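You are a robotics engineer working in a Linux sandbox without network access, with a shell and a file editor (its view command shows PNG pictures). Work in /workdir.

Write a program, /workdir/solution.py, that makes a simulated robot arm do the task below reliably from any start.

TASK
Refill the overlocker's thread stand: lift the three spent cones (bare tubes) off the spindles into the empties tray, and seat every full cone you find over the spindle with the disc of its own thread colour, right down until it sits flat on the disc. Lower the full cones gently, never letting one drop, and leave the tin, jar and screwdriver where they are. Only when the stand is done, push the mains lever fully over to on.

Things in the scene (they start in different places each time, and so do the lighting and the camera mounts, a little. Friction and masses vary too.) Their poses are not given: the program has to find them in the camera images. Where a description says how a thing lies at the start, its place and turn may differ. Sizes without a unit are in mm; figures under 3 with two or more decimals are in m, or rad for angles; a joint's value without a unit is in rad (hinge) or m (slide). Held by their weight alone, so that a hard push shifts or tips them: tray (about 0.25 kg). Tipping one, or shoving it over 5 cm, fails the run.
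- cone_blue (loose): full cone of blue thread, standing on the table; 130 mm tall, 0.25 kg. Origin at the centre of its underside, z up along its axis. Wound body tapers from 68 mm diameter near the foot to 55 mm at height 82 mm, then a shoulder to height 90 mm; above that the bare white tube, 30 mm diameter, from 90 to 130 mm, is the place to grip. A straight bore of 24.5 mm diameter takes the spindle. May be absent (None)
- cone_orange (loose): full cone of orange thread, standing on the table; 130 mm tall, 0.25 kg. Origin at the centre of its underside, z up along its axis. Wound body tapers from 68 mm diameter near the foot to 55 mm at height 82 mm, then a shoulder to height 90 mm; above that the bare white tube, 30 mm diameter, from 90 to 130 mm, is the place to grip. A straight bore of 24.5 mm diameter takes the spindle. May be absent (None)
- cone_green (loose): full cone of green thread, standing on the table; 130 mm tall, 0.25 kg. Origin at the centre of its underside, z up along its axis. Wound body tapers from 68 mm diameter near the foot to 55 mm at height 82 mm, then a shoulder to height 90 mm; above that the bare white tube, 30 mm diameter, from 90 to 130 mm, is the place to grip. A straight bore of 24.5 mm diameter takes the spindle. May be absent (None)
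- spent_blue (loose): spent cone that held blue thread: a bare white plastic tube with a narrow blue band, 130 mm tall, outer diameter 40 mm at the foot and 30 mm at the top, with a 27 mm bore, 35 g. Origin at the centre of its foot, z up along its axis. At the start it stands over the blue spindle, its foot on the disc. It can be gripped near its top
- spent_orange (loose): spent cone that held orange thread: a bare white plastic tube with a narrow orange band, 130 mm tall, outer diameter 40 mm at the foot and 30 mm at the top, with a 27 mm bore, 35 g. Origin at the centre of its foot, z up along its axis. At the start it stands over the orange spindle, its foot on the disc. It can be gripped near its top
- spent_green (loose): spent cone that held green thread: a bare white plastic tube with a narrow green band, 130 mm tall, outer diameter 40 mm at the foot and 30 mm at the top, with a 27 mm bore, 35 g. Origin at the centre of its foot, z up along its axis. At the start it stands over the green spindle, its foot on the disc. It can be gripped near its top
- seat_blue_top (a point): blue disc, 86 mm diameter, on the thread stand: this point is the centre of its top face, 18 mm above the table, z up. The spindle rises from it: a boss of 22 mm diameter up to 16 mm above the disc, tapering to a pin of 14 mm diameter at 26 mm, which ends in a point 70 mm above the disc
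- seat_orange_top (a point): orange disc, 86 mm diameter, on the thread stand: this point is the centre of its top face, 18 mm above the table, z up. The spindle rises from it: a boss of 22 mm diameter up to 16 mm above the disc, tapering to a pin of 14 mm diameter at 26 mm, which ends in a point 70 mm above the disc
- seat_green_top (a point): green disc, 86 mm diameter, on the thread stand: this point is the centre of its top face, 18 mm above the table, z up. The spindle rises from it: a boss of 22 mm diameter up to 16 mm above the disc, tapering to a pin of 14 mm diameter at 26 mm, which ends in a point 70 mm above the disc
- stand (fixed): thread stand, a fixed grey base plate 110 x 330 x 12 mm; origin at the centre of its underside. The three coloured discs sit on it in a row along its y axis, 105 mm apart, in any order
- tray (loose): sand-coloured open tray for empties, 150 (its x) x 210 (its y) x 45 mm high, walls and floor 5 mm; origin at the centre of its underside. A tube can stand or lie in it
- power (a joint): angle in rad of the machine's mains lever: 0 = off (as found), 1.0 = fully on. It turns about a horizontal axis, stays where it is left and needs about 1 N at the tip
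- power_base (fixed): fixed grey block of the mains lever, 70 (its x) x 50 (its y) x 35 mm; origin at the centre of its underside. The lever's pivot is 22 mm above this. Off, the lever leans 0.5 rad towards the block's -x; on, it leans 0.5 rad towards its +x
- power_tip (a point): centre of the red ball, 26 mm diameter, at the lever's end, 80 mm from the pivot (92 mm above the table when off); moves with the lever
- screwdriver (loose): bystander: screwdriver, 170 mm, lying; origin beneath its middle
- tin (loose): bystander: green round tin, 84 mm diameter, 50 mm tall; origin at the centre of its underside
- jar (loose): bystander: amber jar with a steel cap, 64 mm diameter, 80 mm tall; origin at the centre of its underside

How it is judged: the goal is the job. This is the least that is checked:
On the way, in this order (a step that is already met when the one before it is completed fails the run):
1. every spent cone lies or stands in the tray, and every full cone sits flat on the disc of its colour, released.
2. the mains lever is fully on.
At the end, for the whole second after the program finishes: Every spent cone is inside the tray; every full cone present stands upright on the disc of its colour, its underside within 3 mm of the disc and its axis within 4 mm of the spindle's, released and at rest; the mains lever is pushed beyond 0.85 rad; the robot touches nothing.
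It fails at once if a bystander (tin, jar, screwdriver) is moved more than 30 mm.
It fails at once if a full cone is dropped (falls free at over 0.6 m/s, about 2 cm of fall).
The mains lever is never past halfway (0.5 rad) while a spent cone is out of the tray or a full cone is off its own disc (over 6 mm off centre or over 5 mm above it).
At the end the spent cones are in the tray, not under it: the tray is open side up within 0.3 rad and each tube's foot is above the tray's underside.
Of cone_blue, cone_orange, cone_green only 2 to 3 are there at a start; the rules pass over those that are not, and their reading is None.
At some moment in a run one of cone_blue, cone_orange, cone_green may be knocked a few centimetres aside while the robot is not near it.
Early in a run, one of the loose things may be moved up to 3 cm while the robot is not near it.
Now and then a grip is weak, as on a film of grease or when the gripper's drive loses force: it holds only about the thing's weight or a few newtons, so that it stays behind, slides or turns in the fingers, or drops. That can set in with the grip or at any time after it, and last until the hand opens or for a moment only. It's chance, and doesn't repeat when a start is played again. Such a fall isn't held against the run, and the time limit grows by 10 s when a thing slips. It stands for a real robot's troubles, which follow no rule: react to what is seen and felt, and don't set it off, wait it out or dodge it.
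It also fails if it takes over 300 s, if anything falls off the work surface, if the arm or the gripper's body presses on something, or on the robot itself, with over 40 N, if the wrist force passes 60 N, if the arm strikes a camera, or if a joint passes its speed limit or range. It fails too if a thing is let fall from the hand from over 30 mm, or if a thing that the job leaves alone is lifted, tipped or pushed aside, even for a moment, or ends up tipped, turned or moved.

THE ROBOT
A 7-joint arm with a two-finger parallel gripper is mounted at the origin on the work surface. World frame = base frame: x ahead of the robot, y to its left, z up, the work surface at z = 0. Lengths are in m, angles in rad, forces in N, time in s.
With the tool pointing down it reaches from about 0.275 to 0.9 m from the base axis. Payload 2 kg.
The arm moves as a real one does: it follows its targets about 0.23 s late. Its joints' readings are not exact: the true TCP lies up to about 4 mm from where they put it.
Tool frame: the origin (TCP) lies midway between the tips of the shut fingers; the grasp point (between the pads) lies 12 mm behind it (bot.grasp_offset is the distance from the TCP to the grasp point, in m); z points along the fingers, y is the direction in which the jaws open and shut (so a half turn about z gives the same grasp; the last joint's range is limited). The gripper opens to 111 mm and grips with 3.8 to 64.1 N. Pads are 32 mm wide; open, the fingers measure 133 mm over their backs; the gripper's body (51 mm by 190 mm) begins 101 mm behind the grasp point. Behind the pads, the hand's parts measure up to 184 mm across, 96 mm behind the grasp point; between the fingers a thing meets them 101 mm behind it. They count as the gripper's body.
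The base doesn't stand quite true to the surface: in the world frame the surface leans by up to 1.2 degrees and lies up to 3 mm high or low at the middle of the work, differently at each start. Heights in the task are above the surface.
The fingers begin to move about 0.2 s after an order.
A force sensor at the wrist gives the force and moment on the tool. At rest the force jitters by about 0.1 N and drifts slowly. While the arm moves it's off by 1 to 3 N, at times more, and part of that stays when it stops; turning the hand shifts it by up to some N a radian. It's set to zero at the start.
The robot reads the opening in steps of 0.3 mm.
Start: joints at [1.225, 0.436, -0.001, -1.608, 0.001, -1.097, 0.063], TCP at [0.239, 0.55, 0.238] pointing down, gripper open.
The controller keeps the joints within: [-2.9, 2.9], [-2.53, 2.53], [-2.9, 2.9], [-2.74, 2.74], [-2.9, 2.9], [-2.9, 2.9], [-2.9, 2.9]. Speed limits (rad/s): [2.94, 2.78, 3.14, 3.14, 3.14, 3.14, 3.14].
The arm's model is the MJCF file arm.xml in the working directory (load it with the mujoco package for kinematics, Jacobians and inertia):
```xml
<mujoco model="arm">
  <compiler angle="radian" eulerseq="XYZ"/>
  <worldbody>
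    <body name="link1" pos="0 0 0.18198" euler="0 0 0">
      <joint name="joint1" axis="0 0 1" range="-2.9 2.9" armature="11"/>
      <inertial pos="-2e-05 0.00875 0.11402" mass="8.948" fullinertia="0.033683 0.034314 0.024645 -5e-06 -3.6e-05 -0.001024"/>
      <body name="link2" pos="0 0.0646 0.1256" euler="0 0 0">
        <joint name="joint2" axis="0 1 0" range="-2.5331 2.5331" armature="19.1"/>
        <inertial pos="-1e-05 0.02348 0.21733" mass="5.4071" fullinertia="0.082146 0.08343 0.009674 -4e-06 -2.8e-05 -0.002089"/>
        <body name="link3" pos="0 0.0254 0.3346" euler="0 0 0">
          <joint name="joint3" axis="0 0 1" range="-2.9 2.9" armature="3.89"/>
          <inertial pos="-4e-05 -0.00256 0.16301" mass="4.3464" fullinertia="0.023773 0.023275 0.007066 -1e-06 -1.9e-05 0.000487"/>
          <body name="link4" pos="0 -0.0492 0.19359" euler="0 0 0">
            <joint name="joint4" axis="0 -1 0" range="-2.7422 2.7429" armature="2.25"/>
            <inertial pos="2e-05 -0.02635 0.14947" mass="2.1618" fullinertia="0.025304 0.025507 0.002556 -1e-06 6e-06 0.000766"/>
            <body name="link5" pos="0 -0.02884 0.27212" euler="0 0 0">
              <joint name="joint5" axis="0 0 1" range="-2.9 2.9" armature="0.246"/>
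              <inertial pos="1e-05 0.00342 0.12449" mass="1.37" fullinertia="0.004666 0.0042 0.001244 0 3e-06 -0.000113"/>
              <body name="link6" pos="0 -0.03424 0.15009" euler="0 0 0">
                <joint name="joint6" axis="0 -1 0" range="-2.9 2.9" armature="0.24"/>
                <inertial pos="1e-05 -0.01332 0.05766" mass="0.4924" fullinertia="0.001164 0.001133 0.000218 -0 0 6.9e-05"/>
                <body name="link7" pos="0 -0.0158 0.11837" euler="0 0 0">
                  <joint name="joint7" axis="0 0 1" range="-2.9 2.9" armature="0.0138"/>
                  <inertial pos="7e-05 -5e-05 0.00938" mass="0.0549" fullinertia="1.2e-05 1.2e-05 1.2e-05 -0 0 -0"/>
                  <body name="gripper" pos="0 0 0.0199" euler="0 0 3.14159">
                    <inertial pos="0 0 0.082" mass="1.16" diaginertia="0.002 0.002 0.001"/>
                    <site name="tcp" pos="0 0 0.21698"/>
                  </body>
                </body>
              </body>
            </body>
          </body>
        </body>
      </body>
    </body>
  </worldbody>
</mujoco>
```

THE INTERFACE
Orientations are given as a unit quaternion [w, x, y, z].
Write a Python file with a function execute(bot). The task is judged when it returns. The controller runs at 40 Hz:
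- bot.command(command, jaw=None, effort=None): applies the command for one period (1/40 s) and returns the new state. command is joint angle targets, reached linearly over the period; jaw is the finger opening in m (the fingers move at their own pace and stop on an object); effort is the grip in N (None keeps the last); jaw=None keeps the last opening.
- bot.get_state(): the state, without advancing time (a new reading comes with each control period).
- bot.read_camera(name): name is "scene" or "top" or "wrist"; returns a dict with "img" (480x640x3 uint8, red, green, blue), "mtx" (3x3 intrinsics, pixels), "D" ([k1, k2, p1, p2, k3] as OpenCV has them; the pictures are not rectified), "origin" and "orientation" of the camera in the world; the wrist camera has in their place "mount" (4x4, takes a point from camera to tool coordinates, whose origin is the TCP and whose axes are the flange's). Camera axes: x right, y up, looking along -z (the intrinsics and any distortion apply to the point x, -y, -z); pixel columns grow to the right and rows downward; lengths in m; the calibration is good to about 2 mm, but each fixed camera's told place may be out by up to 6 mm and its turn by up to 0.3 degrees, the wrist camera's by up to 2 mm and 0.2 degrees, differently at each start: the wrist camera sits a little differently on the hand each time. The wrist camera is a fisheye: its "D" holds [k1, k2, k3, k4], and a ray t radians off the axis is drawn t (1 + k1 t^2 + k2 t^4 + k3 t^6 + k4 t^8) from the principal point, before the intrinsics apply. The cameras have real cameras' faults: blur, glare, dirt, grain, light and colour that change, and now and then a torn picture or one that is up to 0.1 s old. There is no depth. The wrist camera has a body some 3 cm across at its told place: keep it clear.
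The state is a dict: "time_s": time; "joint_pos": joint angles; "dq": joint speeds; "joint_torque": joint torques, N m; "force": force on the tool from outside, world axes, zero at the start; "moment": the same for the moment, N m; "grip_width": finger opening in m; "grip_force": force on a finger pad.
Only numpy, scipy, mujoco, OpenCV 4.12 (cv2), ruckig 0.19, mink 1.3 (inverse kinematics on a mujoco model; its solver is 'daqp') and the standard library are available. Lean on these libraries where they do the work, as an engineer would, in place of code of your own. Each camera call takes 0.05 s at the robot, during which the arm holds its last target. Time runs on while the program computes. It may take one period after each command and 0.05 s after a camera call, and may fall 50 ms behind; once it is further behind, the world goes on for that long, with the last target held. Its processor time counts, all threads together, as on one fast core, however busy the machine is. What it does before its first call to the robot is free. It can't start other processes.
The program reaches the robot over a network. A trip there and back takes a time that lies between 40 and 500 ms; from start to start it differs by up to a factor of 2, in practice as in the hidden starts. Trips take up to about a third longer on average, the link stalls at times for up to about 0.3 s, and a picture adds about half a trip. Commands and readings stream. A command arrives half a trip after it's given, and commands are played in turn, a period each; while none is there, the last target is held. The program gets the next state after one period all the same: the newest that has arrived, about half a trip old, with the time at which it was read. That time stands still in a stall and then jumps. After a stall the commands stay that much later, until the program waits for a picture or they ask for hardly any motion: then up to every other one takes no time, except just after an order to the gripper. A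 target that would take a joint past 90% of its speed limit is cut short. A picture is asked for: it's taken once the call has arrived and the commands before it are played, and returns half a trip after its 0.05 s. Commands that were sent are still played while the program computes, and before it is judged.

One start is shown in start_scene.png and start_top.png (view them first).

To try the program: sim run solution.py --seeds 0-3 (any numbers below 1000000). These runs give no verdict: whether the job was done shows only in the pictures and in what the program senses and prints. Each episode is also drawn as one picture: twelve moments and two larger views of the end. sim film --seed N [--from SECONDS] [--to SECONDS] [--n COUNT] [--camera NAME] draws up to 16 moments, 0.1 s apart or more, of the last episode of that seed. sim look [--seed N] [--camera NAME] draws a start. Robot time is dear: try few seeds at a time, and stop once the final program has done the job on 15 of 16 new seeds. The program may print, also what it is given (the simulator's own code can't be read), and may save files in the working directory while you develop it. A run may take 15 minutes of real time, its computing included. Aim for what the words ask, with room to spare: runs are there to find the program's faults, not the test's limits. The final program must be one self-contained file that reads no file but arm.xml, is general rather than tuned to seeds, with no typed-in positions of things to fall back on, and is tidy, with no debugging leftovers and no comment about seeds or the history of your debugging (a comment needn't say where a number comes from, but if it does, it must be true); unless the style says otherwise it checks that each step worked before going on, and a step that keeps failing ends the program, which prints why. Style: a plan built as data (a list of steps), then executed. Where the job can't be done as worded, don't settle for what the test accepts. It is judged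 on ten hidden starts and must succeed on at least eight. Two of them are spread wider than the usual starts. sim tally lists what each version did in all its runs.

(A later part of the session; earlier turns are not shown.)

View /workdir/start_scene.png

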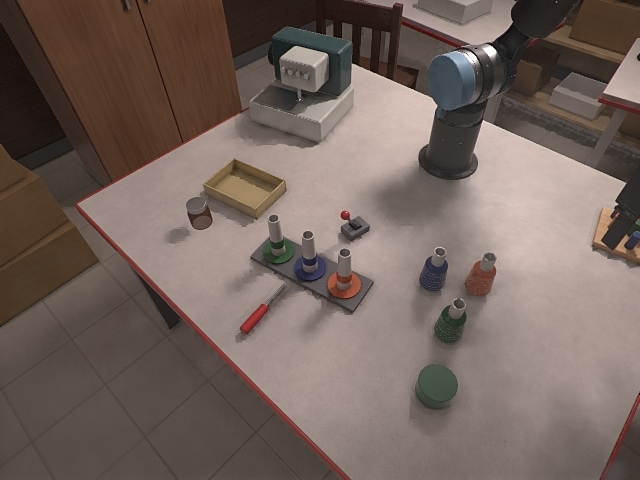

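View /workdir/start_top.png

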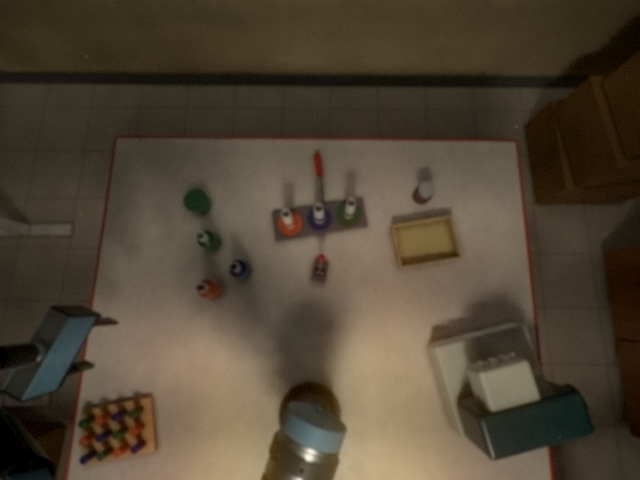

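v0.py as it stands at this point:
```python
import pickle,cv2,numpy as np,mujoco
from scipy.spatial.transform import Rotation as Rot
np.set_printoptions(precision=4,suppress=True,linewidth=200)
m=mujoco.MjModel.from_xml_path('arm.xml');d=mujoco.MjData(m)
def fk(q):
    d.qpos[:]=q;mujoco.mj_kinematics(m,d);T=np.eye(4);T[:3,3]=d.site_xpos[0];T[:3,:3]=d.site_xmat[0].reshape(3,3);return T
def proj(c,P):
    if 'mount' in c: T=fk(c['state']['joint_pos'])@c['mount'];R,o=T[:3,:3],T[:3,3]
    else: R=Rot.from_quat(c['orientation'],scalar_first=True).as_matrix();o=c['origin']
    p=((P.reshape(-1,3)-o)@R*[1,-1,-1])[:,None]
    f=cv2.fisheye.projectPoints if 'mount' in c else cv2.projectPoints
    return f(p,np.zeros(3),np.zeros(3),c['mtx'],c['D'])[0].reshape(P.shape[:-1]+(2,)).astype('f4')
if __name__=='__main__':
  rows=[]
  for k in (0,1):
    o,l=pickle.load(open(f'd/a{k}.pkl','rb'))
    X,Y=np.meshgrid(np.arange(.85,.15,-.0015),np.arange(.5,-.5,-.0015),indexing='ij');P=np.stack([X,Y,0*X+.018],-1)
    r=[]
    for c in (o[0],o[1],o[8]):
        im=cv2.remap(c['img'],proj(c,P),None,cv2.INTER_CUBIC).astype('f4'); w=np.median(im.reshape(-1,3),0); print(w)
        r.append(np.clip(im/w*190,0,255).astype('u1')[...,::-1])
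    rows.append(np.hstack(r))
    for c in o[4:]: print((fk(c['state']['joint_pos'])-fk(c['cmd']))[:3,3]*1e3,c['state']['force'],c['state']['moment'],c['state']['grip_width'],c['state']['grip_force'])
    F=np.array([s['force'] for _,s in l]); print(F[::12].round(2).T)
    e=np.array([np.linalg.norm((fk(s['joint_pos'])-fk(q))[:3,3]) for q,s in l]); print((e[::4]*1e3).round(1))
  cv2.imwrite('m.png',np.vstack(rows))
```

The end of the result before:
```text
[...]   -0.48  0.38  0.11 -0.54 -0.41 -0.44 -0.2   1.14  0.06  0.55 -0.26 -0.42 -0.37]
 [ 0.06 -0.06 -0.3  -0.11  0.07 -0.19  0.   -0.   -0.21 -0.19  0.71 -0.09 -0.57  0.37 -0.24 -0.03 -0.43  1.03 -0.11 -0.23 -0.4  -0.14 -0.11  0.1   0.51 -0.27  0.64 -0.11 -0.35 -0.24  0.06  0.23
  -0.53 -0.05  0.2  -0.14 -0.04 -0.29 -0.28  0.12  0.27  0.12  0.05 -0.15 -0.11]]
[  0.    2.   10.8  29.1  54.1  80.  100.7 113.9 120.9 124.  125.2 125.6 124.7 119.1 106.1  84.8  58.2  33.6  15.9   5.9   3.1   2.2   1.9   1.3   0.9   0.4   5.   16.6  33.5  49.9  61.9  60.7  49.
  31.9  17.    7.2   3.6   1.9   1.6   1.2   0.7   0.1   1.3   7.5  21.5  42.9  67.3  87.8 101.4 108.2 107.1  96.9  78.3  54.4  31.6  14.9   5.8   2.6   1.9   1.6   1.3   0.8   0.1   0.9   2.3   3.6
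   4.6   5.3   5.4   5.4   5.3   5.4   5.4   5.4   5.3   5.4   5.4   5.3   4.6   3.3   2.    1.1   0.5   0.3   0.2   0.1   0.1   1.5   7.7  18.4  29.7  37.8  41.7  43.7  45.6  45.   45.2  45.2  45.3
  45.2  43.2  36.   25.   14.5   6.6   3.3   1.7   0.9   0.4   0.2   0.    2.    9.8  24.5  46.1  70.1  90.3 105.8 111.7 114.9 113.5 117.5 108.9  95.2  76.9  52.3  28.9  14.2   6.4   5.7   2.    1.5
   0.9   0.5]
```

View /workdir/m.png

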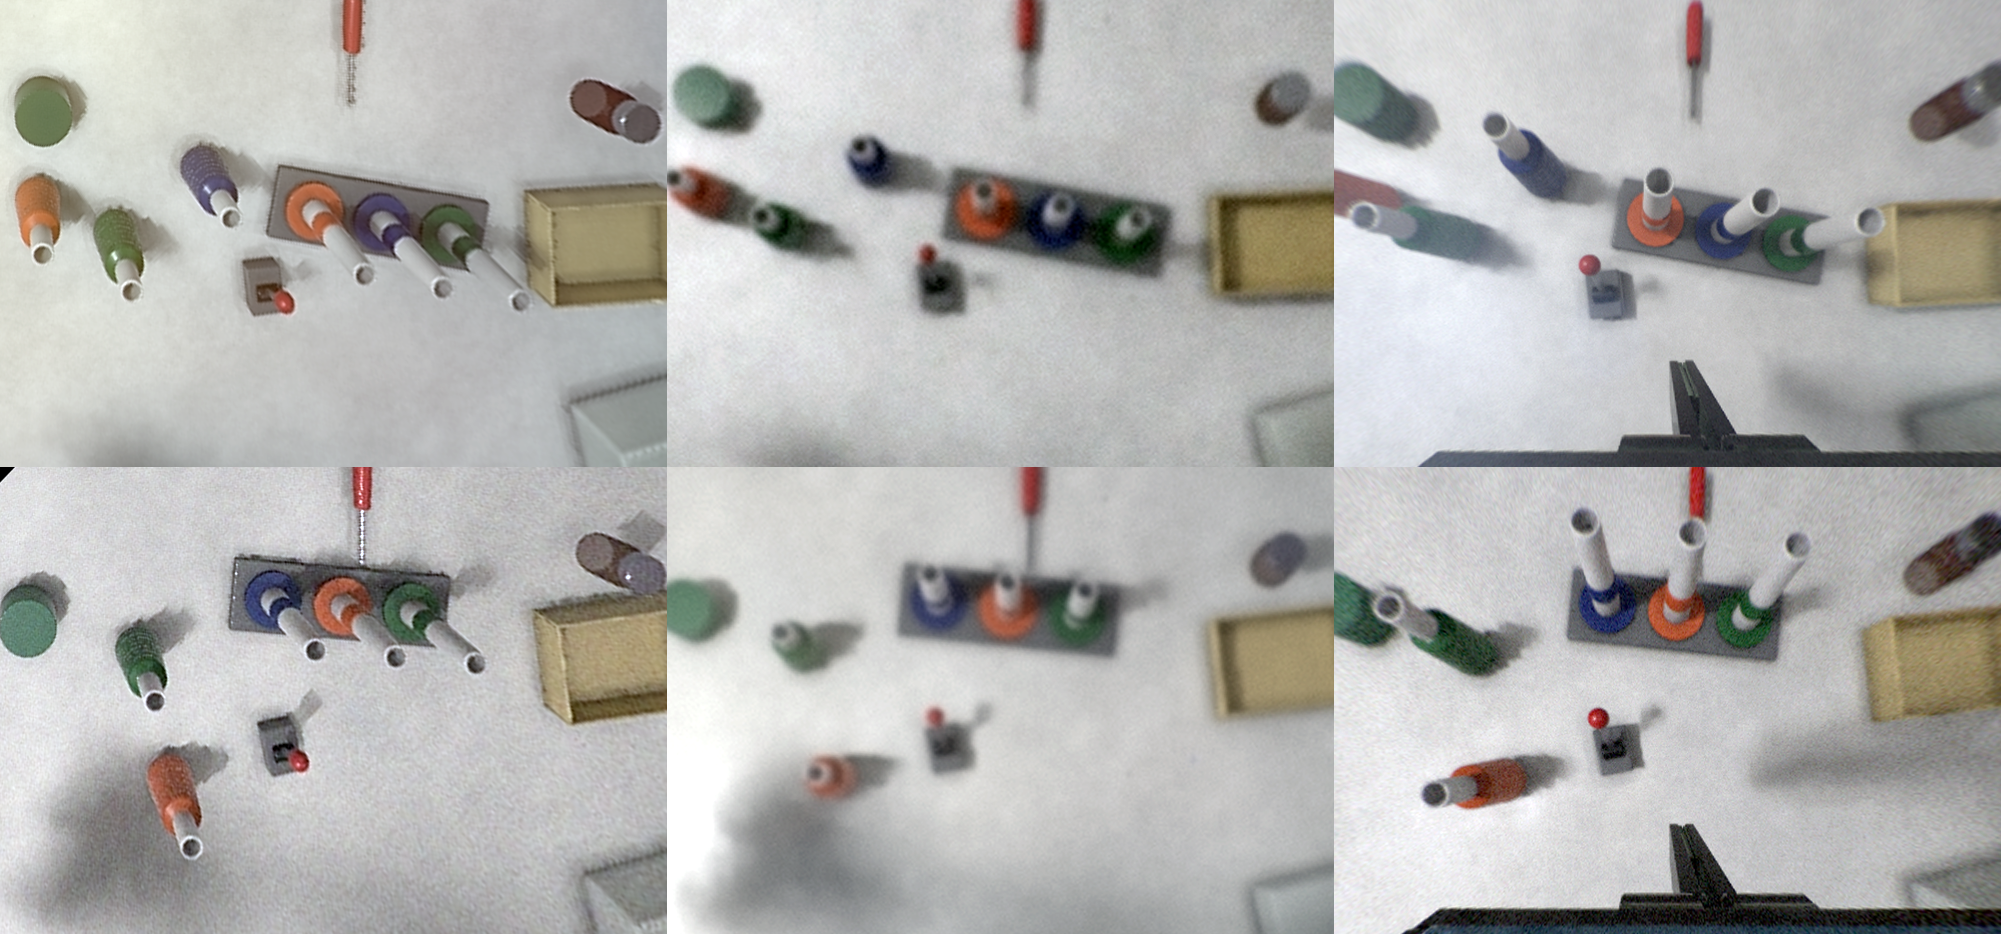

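```bash
cd /workdir; mkdir -p src; cat > src/a_head.py <<'E'
"""Refill the overlocker's thread stand, then switch the machine on.

Things are found as colour peaks in the pictures and measured by fitting their outlines to
several wrist-camera views. The job is a list of steps (see make_plan); each step looks,
acts and checks its result, and is tried again if the check fails.
"""
import itertools
from dataclasses import dataclass

import cv2
import mink
import mujoco
import numpy as np
from ruckig import InputParameter, Ruckig, Trajectory
from scipy import ndimage
from scipy.optimize import least_squares
from scipy.spatial.transform import Rotation

cv2.setNumThreads(1)

COLOURS = ("blue", "orange", "green")
UP = np.array([0.0, 0.0, 1.0])
PERIOD = 1 / 40
REACH = (0.29, 0.86)

# Sizes of the things, in m.
LENGTH = 0.130          # of a cone, full or spent
SEAT_HEIGHT = 0.018
SEAT_PITCH = 0.105
SPINDLE_HEIGHT = 0.070
TRAY_HALF = np.array([0.075, 0.105])
TRAY_HEIGHT = 0.045
TRAY_WALL = 0.005
PIVOT_HEIGHT = 0.022
LEVER_LENGTH = 0.080
BALL_RADIUS = 0.013


class StepFailed(Exception):
    """An attempt at a step did not work; the message says why."""


# ---------------------------------------------------------------- geometry

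def unit(v):
    return v / np.maximum(np.linalg.norm(v, axis=-1, keepdims=True), 1e-12)


def ramp(x, zero, one):
    return np.clip((x - zero) / (one - zero), 0, 1)


def turn(axis, angle):
    return Rotation.from_rotvec(np.asarray(axis, float) * angle).as_matrix()


def pose(position, rotation=np.eye(3)):
    T = np.eye(4)
    T[:3, :3], T[:3, 3] = rotation, position
    return T


def apply(T, points):
    return np.asarray(points) @ T[:3, :3].T + T[:3, 3]


def heading(v):
    return np.arctan2(v[1], v[0])


def tilt(T):
    """Angle between a pose's z axis and the vertical."""
    return np.arccos(np.clip(T[2, 2], -1, 1))


def apart(a, b):
    """Horizontal distance between points."""
    return np.linalg.norm(np.asarray(a)[..., :2] - np.asarray(b)[..., :2], axis=-1)


def rings(*profile, centre=(0, 0, 0)):
    """Points on circles about the z axis, each given as (radius, height)."""
    a = np.linspace(0, 2 * np.pi, 36, endpoint=False)
    return np.vstack([np.c_[r * np.cos(a), r * np.sin(a), np.full_like(a, z)]
                      for r, z in profile]) + centre


def box(half_x, half_y, bottom, top):
    return np.array(list(itertools.product((-half_x, half_x), (-half_y, half_y), (bottom, top))))


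def ball(centre):
    a = np.linspace(-1.4, 1.4, 11)
    return rings(*zip(BALL_RADIUS * np.cos(a), BALL_RADIUS * np.sin(a)), centre=centre)


def lever_tip(angle):
    """Centre of the lever's ball in the frame of its block."""
    lean = angle - 0.5
    return np.array([LEVER_LENGTH * np.sin(lean), 0, PIVOT_HEIGHT + LEVER_LENGTH * np.cos(lean)])


# A shape is a list of convex parts: (how the part looks, its points in the thing's frame).

def cone_shape(colour):
    return [(colour, rings((0.034, 0.0), (0.034, 0.006), (0.0275, 0.082), (0.016, 0.090))),
            ("dark", rings((0.01225, LENGTH)))]


def tube_shape(colour):
    return [(colour, rings((0.0195, 0.020), (0.0185, 0.040))),
            ("edge", rings((0.020, 0.0), (0.015, LENGTH)))]


def stand_shape(order):
    return [(colour, rings((0.043, SEAT_HEIGHT), centre=(0, (i - 1) * SEAT_PITCH, 0)))
            for i, colour in enumerate(order)]


def lever_shape(angle):
    return [("red", ball(lever_tip(angle))), ("dark", box(0.035, 0.025, 0, 0.035))]


TRAY_SHAPE = [("sand", box(*TRAY_HALF, 0, TRAY_HEIGHT))]
TIN_SHAPE = [("green", rings((0.042, 0), (0.042, 0.050)))]
JAR_SHAPE = [("dark", rings((0.032, 0), (0.032, 0.080)))]


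E
cat > src/b_vision.py <<'E'
# ---------------------------------------------------------------- vision

class View:
    """One picture with its geometry, its colours taken relative to the table's."""

    # Hue (degrees), hue tolerance, and the saturation that counts in full.
    HUES = {"blue": (235, 45, 0.26), "green": (130, 55, 0.22), "orange": (13, 19, 0.45),
            "red": (-3, 17, 0.55), "sand": (47, 19, 0.28)}

    def __init__(self, shot, tool=None, jaw=0.0):
        self.K, self.D = np.asarray(shot["mtx"]), np.asarray(shot["D"])
        self.tool = tool
        if tool is None:
            R = Rotation.from_quat(shot["orientation"], scalar_first=True).as_matrix()
            T = pose(shot["origin"], R)
        else:
            T = tool @ np.asarray(shot["mount"])
        self.origin, self.R = T[:3, 3], T[:3, :3] * [1, -1, -1]
        self.maps = {"valid": np.ones(shot["img"].shape[:2], np.float32)}
        if tool is not None:
            self._mask_hand(jaw)
        self.rgb = self._balance(cv2.GaussianBlur(shot["img"].astype(np.float32), (0, 0), 0.7))

    def project(self, points):
        p = (points - self.origin) @ self.R
        x, y, z, k = p[..., 0], p[..., 1], p[..., 2], self.D
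        if self.tool is None:
            x, y = x / z, y / z
            s = np.minimum(x * x + y * y, 1.5)
            f = 1 + s * (k[0] + s * (k[1] + s * k[4]))
            x, y = (x * f + 2 * k[2] * x * y + k[3] * (s + 2 * x * x),
                    y * f + 2 * k[3] * x * y + k[2] * (s + 2 * y * y))
        else:
            r = np.hypot(x, y) + 1e-12
            t = np.arctan2(r, z)
            s = t * t
            f = t * (1 + s * (k[0] + s * (k[1] + s * (k[2] + s * k[3])))) / r
            x, y = x * f, y * f
        return np.stack([self.K[0, 0] * x + self.K[0, 2], self.K[1, 1] * y + self.K[1, 2]], -1)

    def _mask_hand(self, jaw):
        """Mark what the hand hides, and the dim rim of the fisheye, as not valid."""
        valid = np.zeros_like(self.maps["valid"])
        cv2.ellipse(valid, self.K[:2, 2].astype(int), (np.diag(self.K)[:2] * 1.1).astype(int),
                    0, 0, 360, 1.0, -1)
        side = np.linspace(-0.3, 0.3, 25)
        body = self.project(apply(self.tool, np.c_[0.024 + 0 * side, side, -0.113 + 0 * side]))
        h, w = valid.shape
        cv2.fillPoly(valid, [np.int32(np.vstack([body, [[w, h], [0, h]]]))], 0.0)
        for sign in (-1, 1):
            finger = box(0.017, 0.007, -0.113, 0.001) + [0, sign * (jaw / 2 + 0.006), 0]
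            hull = cv2.convexHull(np.int32(self.project(apply(self.tool, finger)).round()))
            cv2.fillConvexPoly(valid, hull, 0.0)
        self.maps["valid"] = valid

    def _balance(self, rgb):
        """Divide the picture by the local colour of the bare table."""
        uv = self.project(floor_grid(0.0, 0.02))
        seen = (self.sample("valid", uv) > 0.99) & in_work_area(floor_grid(0.0, 0.02))
        white = np.median(resample(rgb, uv)[seen], axis=0) + 1.0
        small = cv2.resize(rgb, None, fx=1 / 8, fy=1 / 8, interpolation=cv2.INTER_AREA)
        relative = small / white
        level = relative.mean(-1)
        table = np.float32((np.ptp(relative, axis=-1) < 0.2 * level) & (level > 0.7))[..., None]
        total = cv2.GaussianBlur(np.dstack([small * table, table]), (0, 0), 4)
        local = (total[..., :3] + 0.02 * white) / (total[..., 3:] + 0.02)
        return rgb / cv2.resize(np.float32(local), rgb.shape[1::-1])

    def map(self, look):
        """How well each pixel matches a look, from 0 to 1."""
        if look not in self.maps:
            r, g, b = cv2.split(cv2.GaussianBlur(self.rgb, (0, 0), 0.6))
            level = (r + g + b) / 3
            self.maps["dark"] = ramp(level, 0.95, 0.35)
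            chroma, hue = cv2.cartToPolar(r - (g + b) / 2, 0.866 * (g - b), angleInDegrees=True)
            saturation = chroma / (level + 0.1)
            for name, (centre, width, full) in self.HUES.items():
                off = np.abs(hue - centre % 360)
                off = np.minimum(off, 360 - off)
                self.maps[name] = (ramp(off, width * 1.2, width * 0.7)
                                   * ramp(saturation, 0.45 * full, full))
            self.maps["orange"] *= ramp(r, 0.3, 0.5)
        return self.maps[look]

    def sample(self, look, uv):
        return resample(self.map(look), uv)

    def outline(self, points, count=48):
        """Evenly spaced points on a convex part's silhouette, and their outward pixel normals."""
        ahead = unit(points.mean(0) - self.origin)
        across = unit(np.cross(self.R[:, 1], ahead))
        rays = points - self.origin
        flat = rays @ np.c_[across, np.cross(ahead, across)] / (rays @ ahead)[:, None]
        hull = cv2.convexHull(np.float32(flat * 1000), returnPoints=False).ravel()
        hull = np.r_[hull, hull[0]]
        along = np.r_[0, np.cumsum(np.linalg.norm(np.diff(flat[hull], axis=0), axis=1))]
        at = (np.arange(count) + 0.5) * along[-1] / count
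        edge = np.stack([np.interp(at, along, points[hull, i]) for i in range(3)], -1)
        uv = self.project(edge)
        tangent = unit(np.roll(uv, -1, 0) - np.roll(uv, 1, 0))
        return edge, uv, np.c_[tangent[:, 1], -tangent[:, 0]]

    def edges(self, look, uv, normal, reach):
        """Offset (pixels) and strength of the best edge out of `look` along each normal."""
        offsets = np.arange(-reach - 3, reach + 3.01, 0.5)
        line = uv[:, None] + offsets[:, None] * normal[:, None]
        side = np.c_[-normal[:, 1], normal[:, 0]][:, None]
        rgb = sum(resample(self.rgb, line + s * side) for s in (-1, 0, 1)) / 3
        slope = np.linalg.norm(rgb[:, 7:-5] - rgb[:, 5:-7], axis=-1)
        if look == "dark":
            slope = np.maximum((rgb[:, 7:-5] - rgb[:, 5:-7]).sum(-1), 0) / np.sqrt(3)
        elif look != "edge":
            match = self.sample(look, line)
            slope = np.sqrt(0.1 * slope) * ramp(match[:, 1:-11] - match[:, 11:-1], 0.1, 0.6)
        valid = self.sample("valid", line) > 0.99
        slope = slope * (valid[:, 3:-9] & valid[:, 9:-3])
        offsets = offsets[6:-6]
        best = np.argmax(slope * (1 - 0.4 * (offsets / reach) ** 2), axis=1)
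        near = np.abs(offsets - offsets[best, None]) <= 1.5
        peak = slope[np.arange(len(uv)), best]
        weight = np.maximum(slope - 0.6 * peak[:, None], 0) * near + 1e-9
        return (weight * offsets).sum(1) / weight.sum(1), ramp(peak, 0.02, 0.07)


def resample(image, uv):
    grid = np.float32(uv).reshape(-1, uv.shape[-2], 2)
    return cv2.remap(image, grid, None, cv2.INTER_LINEAR).reshape(uv.shape[:-1] + image.shape[2:])


def floor_grid(height, step):
    """A grid of points at one height over the half of the table that is ahead of the robot."""
    x, y = np.meshgrid(np.arange(0.1, 0.95, step), np.arange(-0.75, 0.75, step), indexing="ij")
    return np.stack([x, y, np.full_like(x, height)], -1)


def in_work_area(points):
    distance = apart(points, (0, 0))
    return (points[..., 0] > 0.18) & (distance > 0.24) & (distance < 0.95)


def peaks(views, look, height, radius, count, allowed=in_work_area):
    """Places at one height where the views agree on a round patch of a look, best first."""
    step = 0.004
    grid = floor_grid(height, step)
    total = seen = 0
    for view in views:
        uv = view.project(grid)
        valid = view.sample("valid", uv)
        total, seen = total + valid * view.sample(look, uv), seen + valid
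    agreed = (total / np.maximum(seen, 1)) ** 2
    response = (cv2.GaussianBlur(agreed, (0, 0), 0.6 * radius / step)
                - 0.5 * cv2.GaussianBlur(agreed, (0, 0), 1.5 * radius / step))
    top = (response == ndimage.maximum_filter(response, 7)) & (response > 0.03) & allowed(grid)
    return grid[top][np.argsort(-response[top])[:count]]


def likeness(shape, T, views):
    """How much better the parts' looks match inside their silhouettes than just outside."""
    scores = []
    for view, (look, points) in itertools.product(views, shape):
        _, uv, normal = view.outline(apply(T, points), 32)
        centre = uv.mean(0)
        seen = view.sample("valid", uv) > 0.99
        if seen.mean() < 0.4:
            continue
        if look == "edge":
            offset, strength = view.edges(look, uv, normal, 3)
            scores.append(np.mean((strength * ramp(np.abs(offset), 3, 1))[seen]))
        else:
            inside = centre + np.array([0.5, 0.7, 0.85])[:, None, None] * (uv - centre)
            scores.append(view.sample(look, inside)[:, seen].mean()
                          - view.sample(look, uv + 2.5 * normal)[seen].mean())
    return np.mean(scores) if scores else 0.0


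def fit(shape, start, views, shift, twist, reaches=(8, 4, 2.5)):
    """Fit a shape's outlines to the views' edges.

    `shift` and `twist` say how far the pose may be from `start`, along and about the world
    axes. Returns the pose and, for each part, the share of its visible outline that fits.
    """
    spread = np.r_[np.broadcast_to(shift, 3), np.broadcast_to(twist, 3)]
    pivot = apply(start, np.mean([points.mean(0) for _, points in shape], axis=0))

    def moved(x):
        d = x * spread
        R = Rotation.from_rotvec(d[3:]).as_matrix()
        return pose(pivot + d[:3] - R @ pivot, R) @ start

    def match(T, reach):
        found = []
        for view in views:
            parts = []
            for look, points in shape:
                edge, uv, normal = view.outline(apply(T, points))
                offset, strength = view.edges(look, uv, normal, reach)
                parts.append((apply(np.linalg.inv(T), edge), normal, (uv * normal).sum(1) + offset,
                              strength, offset, view.sample("valid", uv)))
            found.append([np.concatenate(column) for column in zip(*parts)])
        return found

    def residuals(x, found, soft):
        T, out = moved(x), [x]
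        for view, (edge, normal, target, strength, _, _) in zip(views, found):
            miss = (view.project(apply(T, edge)) * normal).sum(1) - target
            out.append(strength * np.sign(miss) * soft * np.sqrt(np.log1p((miss / soft) ** 2)))
        return np.concatenate(out)

    x = np.zeros(6)
    for reach in reaches:
        x = least_squares(residuals, x, args=(match(moved(x), reach), reach / 4),
                          method="lm", xtol=1e-3, ftol=1e-3).x
    found = match(moved(x), 4)
    good = sum(strength * (np.abs(offset) < 1.5) for _, _, _, strength, offset, _ in found)
    seen = sum(valid for *_, valid in found)
    return moved(x), good.reshape(len(shape), -1).sum(1) / (seen.reshape(len(shape), -1).sum(1) + 5)


def best_of(shape, guesses, views, shift=(0.02, 0.02, 0.002), twist=(1e-3, 1e-3, 0.2), keep=3):
    """Fit the likeliest few guesses and return (likeness, pose) of the best."""
    guesses = sorted(guesses, key=lambda T: -likeness(shape, T, views))[:keep]
    fitted = [fit(shape, T, views, shift, twist, (6, 3))[0] for T in guesses]
    return max(((likeness(shape, T, views), T) for T in fitted + guesses),
               key=lambda item: item[0], default=(0.0, None))


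def headings(count):
    return [turn(UP, a) for a in np.arange(count) * 2 * np.pi / count]


def find_stand(views):
    """The stand's pose and its discs' colours in order along its y axis."""
    spots = {c: peaks(views, c, SEAT_HEIGHT, 0.043, 5) for c in COLOURS}
    rows = []
    for order in itertools.permutations(COLOURS):
        for row in itertools.product(*(spots[c] for c in order)):
            centre, along = np.mean(row, axis=0), unit(row[2] - row[0])
            error = np.abs(row - (centre + np.outer((-1, 0, 1), along) * SEAT_PITCH)).max()
            if along[1] >= 0 and error < 0.03:
                guess = pose(centre * [1, 1, 0], turn(UP, heading(along) - np.pi / 2))
                rows.append((*best_of(stand_shape(order), [guess], views), order))
    score, T, order = max(rows, key=lambda item: item[0], default=(0.0, None, None))
    if score < 0.25:
        raise StepFailed("the thread stand is not to be seen")
    return T, order


def find_standing(shape, height, radius, views, allowed=in_work_area, turns=(np.eye(3),)):
    """(likeness, pose) of the best match for a thing that stands on the table."""
    spots = peaks(views, shape[0][0], height, radius, 4, allowed)
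    return best_of(shape, [pose(p * [1, 1, 0], R) for p in spots for R in turns], views)


def find_lever(views):
    tip = lever_tip(0.0)
    guesses = [pose(p - R @ tip, R) for p in peaks(views, "red", tip[2], BALL_RADIUS, 6)
               for R in headings(18)]
    return best_of(lever_shape(0.0), guesses, views)


E
cat > t1.py <<'E'
import pickle,time,sys
exec(open('src/a_head.py').read()+open('src/b_vision.py').read())
from v0 import fk
np.set_printoptions(precision=4,suppress=True,linewidth=200)
def mk(c): return View(c,fk(c['state']['joint_pos']),c['state']['grip_width']) if 'mount' in c else View(c)
def draw(v,items,k=2):
    im=cv2.resize(np.uint8(np.clip(v.rgb*170*(.6+.4*v.maps['valid'][...,None]),0,255))[...,::-1],None,fx=k,fy=k,interpolation=cv2.INTER_CUBIC)
    for sh,T in items:
        if T is None: continue
        for look,p in sh:
            for u in v.outline(apply(T,p))[1]: cv2.circle(im,np.int32(((u+.5)*k-.5)*8),5,(0,255,255),-1,cv2.LINE_AA,3)
    return im
def survey(vs):
    t=time.time()
    S,order=find_stand(vs); items=[(stand_shape(order),S)]; print(order,S[:3,3],likeness(stand_shape(order),S,vs))
    off=lambda p: in_work_area(p)&(np.max(np.abs(apply(np.linalg.inv(S),p)[...,:2])-[.055,.165],-1)>0.01)
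    s,tin=find_standing(TIN_SHAPE,.03,.042,vs,off); items.append((TIN_SHAPE,tin)); print('tin',round(s,2),tin[:3,3])
    s,T=find_standing(TRAY_SHAPE,.02,.08,vs,off,headings(24)[:12]); items.append((TRAY_SHAPE,T)); print('tray',round(s,2),T[:3,3])
    s,T=find_lever(vs); items.append((lever_shape(0),T)); print('lever',round(s,2),T[:3,3],heading(T[:,0]))
    for c in COLOURS:
        s,T=find_standing(cone_shape(c),.045,.034,vs,lambda p:off(p)&(apart(p,tin[:3,3])>.06)); items.append((cone_shape(c),T)); print(c,round(s,2),None if T is None else T[:3,3])
    print('time',time.time()-t)
    return items
if __name__=='__main__':
  rows=[]
  for k in (0,1):
    o,l=pickle.load(open(f'd/a{k}.pkl','rb'))
    t=time.time();V=[mk(c) for c in o];print('mk',(time.time()-t)/10)
    survey(V[:2])
    items=survey([V[0],V[1],V[8]])
    out=[]
    for sh,T in items:
        if T is None: continue
        for vs in ([V[6],V[8]],[V[4],V[5]],V[4:]):
            t=time.time();T2,q=fit(sh,T,vs,.01,(.01,.01,.1)); print(sh[0][0],T2[:3,3]*1000,T2[:3,2],q,round(time.time()-t,3))
        out.append((sh,T2))
    rows.append(np.hstack([draw(V[4],out)[100:650,150:1150],draw(V[8],out)[100:650,150:1150]]))
  cv2.imwrite('m.png',np.vstack(rows))
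E
OMP_NUM_THREADS=1 python t1.py
```

View /workdir/m.png

```text
mk 0.04228317737579346
('green', 'blue', 'orange') [ 0.5142 -0.0761 -0.0044] 0.628398
tin 0.44 [0.6923 0.4368 0.0032]
tray 0.93 [ 0.4833 -0.4196 -0.0054]
lever 0.57 [ 0.4189  0.0973 -0.0008] -2.9491767245145395
blue 0.29 [0.5984 0.1943 0.004 ]
orange 0.52 [0.5539 0.4427 0.0086]
green 0.31 [0.5022 0.3258 0.0046]
time 2.2227559089660645
('green', 'blue', 'orange') [ 0.5073 -0.0833 -0.0091] 0.56781316
tin 0.35 [0.6899 0.4369 0.0011]
tray 0.84 [ 0.4809 -0.4213 -0.0071]
lever 0.49 [ 0.4107  0.0951 -0.0092] -2.981347216373239
blue 0.32 [ 0.5925  0.1907 -0.0049]
orange 0.35 [0.548  0.4425 0.0006]
green 0.23 [ 0.4953  0.3247 -0.0031]
time 3.3262012004852295
green [505.5984 -84.6672  -4.6779] [-0.0024 -0.002   1.    ] [0.5872 0.6724 0.7822] 0.158
green [505.4313 -86.6599  -5.0701] [-0.0027 -0.0064  1.    ] [0.3793 0.4953 0.802 ] 0.224
green [505.9064 -84.5677  -2.8334] [-0.003  -0.0145  0.9999] [0.4936 0.6319 0.6729] 0.389
green [686.1569 435.442   -5.1936] [ 0.0005 -0.0001  1.    ] [0.1506] 0.07
green [686.5739 430.9056  -3.6738] [ 0.0002 -0.0002  1.    ] [0.1419] 0.062
green [685.856  430.5099  -1.6425] [ 0.0005 -0.0008  1.    ] [0.18] 0.156
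sand [ 470.4282 -431.0867  -15.4418] [ 0.003  -0.0128  0.9999] [0.7535] 0.059
sand [ 470.0356 -437.2867  -15.9633] [ 0.0013 -0.0109  0.9999] [0.8447] 0.059
sand [ 470.6269 -430.785   -14.9049] [ 0.0034 -0.0177  0.9998] [0.7688] 0.145
red [408.8805  91.5007  -2.2649] [-0.0001  0.0092  1.    ] [0.8314 0.5897] 0.077
red [409.4845  92.6298  -0.2909] [-0.0011 -0.0051  1.    ] [0.9278 0.6299] 0.085
red [410.264   90.9133  -0.3807] [-0.0065  0.0098  0.9999] [0.675  0.5766] 0.209
blue [589.0372 186.5454  -0.1897] [ 0.0021 -0.0017  1.    ] [0.2939 0.9505] 0.106
blue [590.3809 183.9326  -0.9677] [-0.0046  0.0012  1.    ] [0.4948 0.9505] 0.109
blue [589.5269 184.8538   2.1752] [-0.0023 -0.0005  1.    ] [0.3688 0.8818] 0.26
orange [544.2822 437.9044   2.7348] [0.0039 0.0057 1.    ] [0.2293 0.9505] 0.11
orange [544.7707 435.6052   2.4415] [0.0037 0.0008 1.    ] [0.2277 0.9505] 0.108
orange [544.8386 433.785    4.7141] [0.0024 0.0032 1.    ] [0.1931 0.9746] 0.255
green [494.2212 320.3648   0.6914] [-0.0022  0.0033  1.    ] [0.1819 0.9505] 0.08
green [494.5696 318.0861   1.1718] [-0.0011 -0.0062  1.    ] [0.2717 0.9505] 0.084
green [494.8238 317.3176   3.4335] [ 0.001  -0.0043  1.    ] [0.1857 0.8351] 0.225
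mk 0.03458380699157715
('green', 'orange', 'blue') [ 0.6392 -0.0126 -0.0015] 0.7518
tin 0.63 [0.6272 0.459  0.0039]
tray 0.92 [ 0.5631 -0.4278 -0.0056]
lever 0.58 [ 0.4285  0.0781 -0.0002] -2.9384617705967013
blue 0.12 [ 0.2694  0.7268 -0.0001]
orange 0.39 [0.3837 0.2453 0.0041]
green 0.37 [0.5752 0.293  0.0044]
time 2.2723913192749023
('green', 'orange', 'blue') [ 0.6369 -0.0132 -0.0053] 0.79146826
tin 0.68 [0.6271 0.4592 0.0046]
tray 0.95 [ 0.5597 -0.4302 -0.0107]
lever 0.61 [ 0.4271  0.0778 -0.0011] -2.908666672126015
blue 0.08 [ 0.2694  0.7268 -0.0001]
orange 0.49 [0.3812 0.2458 0.0031]
green 0.39 [0.5735 0.2932 0.0023]
time 3.194878578186035
green [636.8194 -13.1731  -6.0843] [-0.0092 -0.0088  0.9999] [0.7034 0.7921 0.6832] 0.124
green [636.432  -14.2812  -3.9295] [-0.0055  0.0002  1.    ] [0.4554 0.7129 0.7426] 0.142
green [636.1852 -13.0751  -3.1091] [-0.0146 -0.011   0.9998] [0.6139 0.7701 0.6826] 0.301
green [628.0468 463.1962   2.613 ] [ 0.0008 -0.0005  1.    ] [0.8306] 0.094
green [628.3687 461.0216   0.2016] [-0.0008 -0.0008  1.    ] [0.7424] 0.111
green [626.569  458.0034   6.3768] [ 0.0047 -0.0008  1.    ] [0.7525] 0.207
sand [ 557.4134 -433.6442  -19.0478] [ 0.0032 -0.0093  1.    ] [0.9208] 0.068
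sand [ 557.4298 -435.8245  -17.39  ] [ 0.0001 -0.0113  0.9999] [0.8908] 0.066
sand [ 557.633  -435.8175  -20.3603] [ 0.0048 -0.0136  0.9999] [0.8638] 0.156
red [426.5711  77.8598  -2.2627] [-0.0047  0.0096  0.9999] [0.9505 0.733 ] 0.079
red [426.0247  78.1798  -4.2228] [-0.0057 -0.0042  1.    ] [0.9505 0.6576] 0.083
red [427.3548  78.4267  -0.5575] [-0.0069  0.0062  1.    ] [0.9556 0.6615] 0.204
blue [278.8719 713.8051 -36.5232] [ 0.0005 -0.0009  1.    ] [0.    0.205] 0.104
blue [269.3961 726.7916  -0.1226] [-0. -0.  1.] [0. 0.] 0.05
blue [278.8719 713.8051 -36.5232] [ 0.0005 -0.0009  1.    ] [0.    0.205] 0.248
orange [379.1336 251.3795  -0.66  ] [ 0.0088 -0.0142  0.9999] [0.6463 0.9057] 0.104
orange [377.2393 247.2794  -5.5614] [ 0.0059 -0.0161  0.9999] [0.7024 0.9057] 0.112
orange [380.7917 247.9805   4.9661] [ 0.0097 -0.021   0.9997] [0.6761 0.9483] 0.255
green [573.1736 297.0725   0.4689] [-0.0022 -0.008   1.    ] [0.495  0.8812] 0.12
green [573.4131 293.7795   0.498 ] [-0.0007 -0.0141  0.9999] [0.3714 0.9505] 0.111
green [572.6464 295.8603   4.5102] [ 0.0013 -0.0346  0.9994] [0.4893 0.9143] 0.286
```

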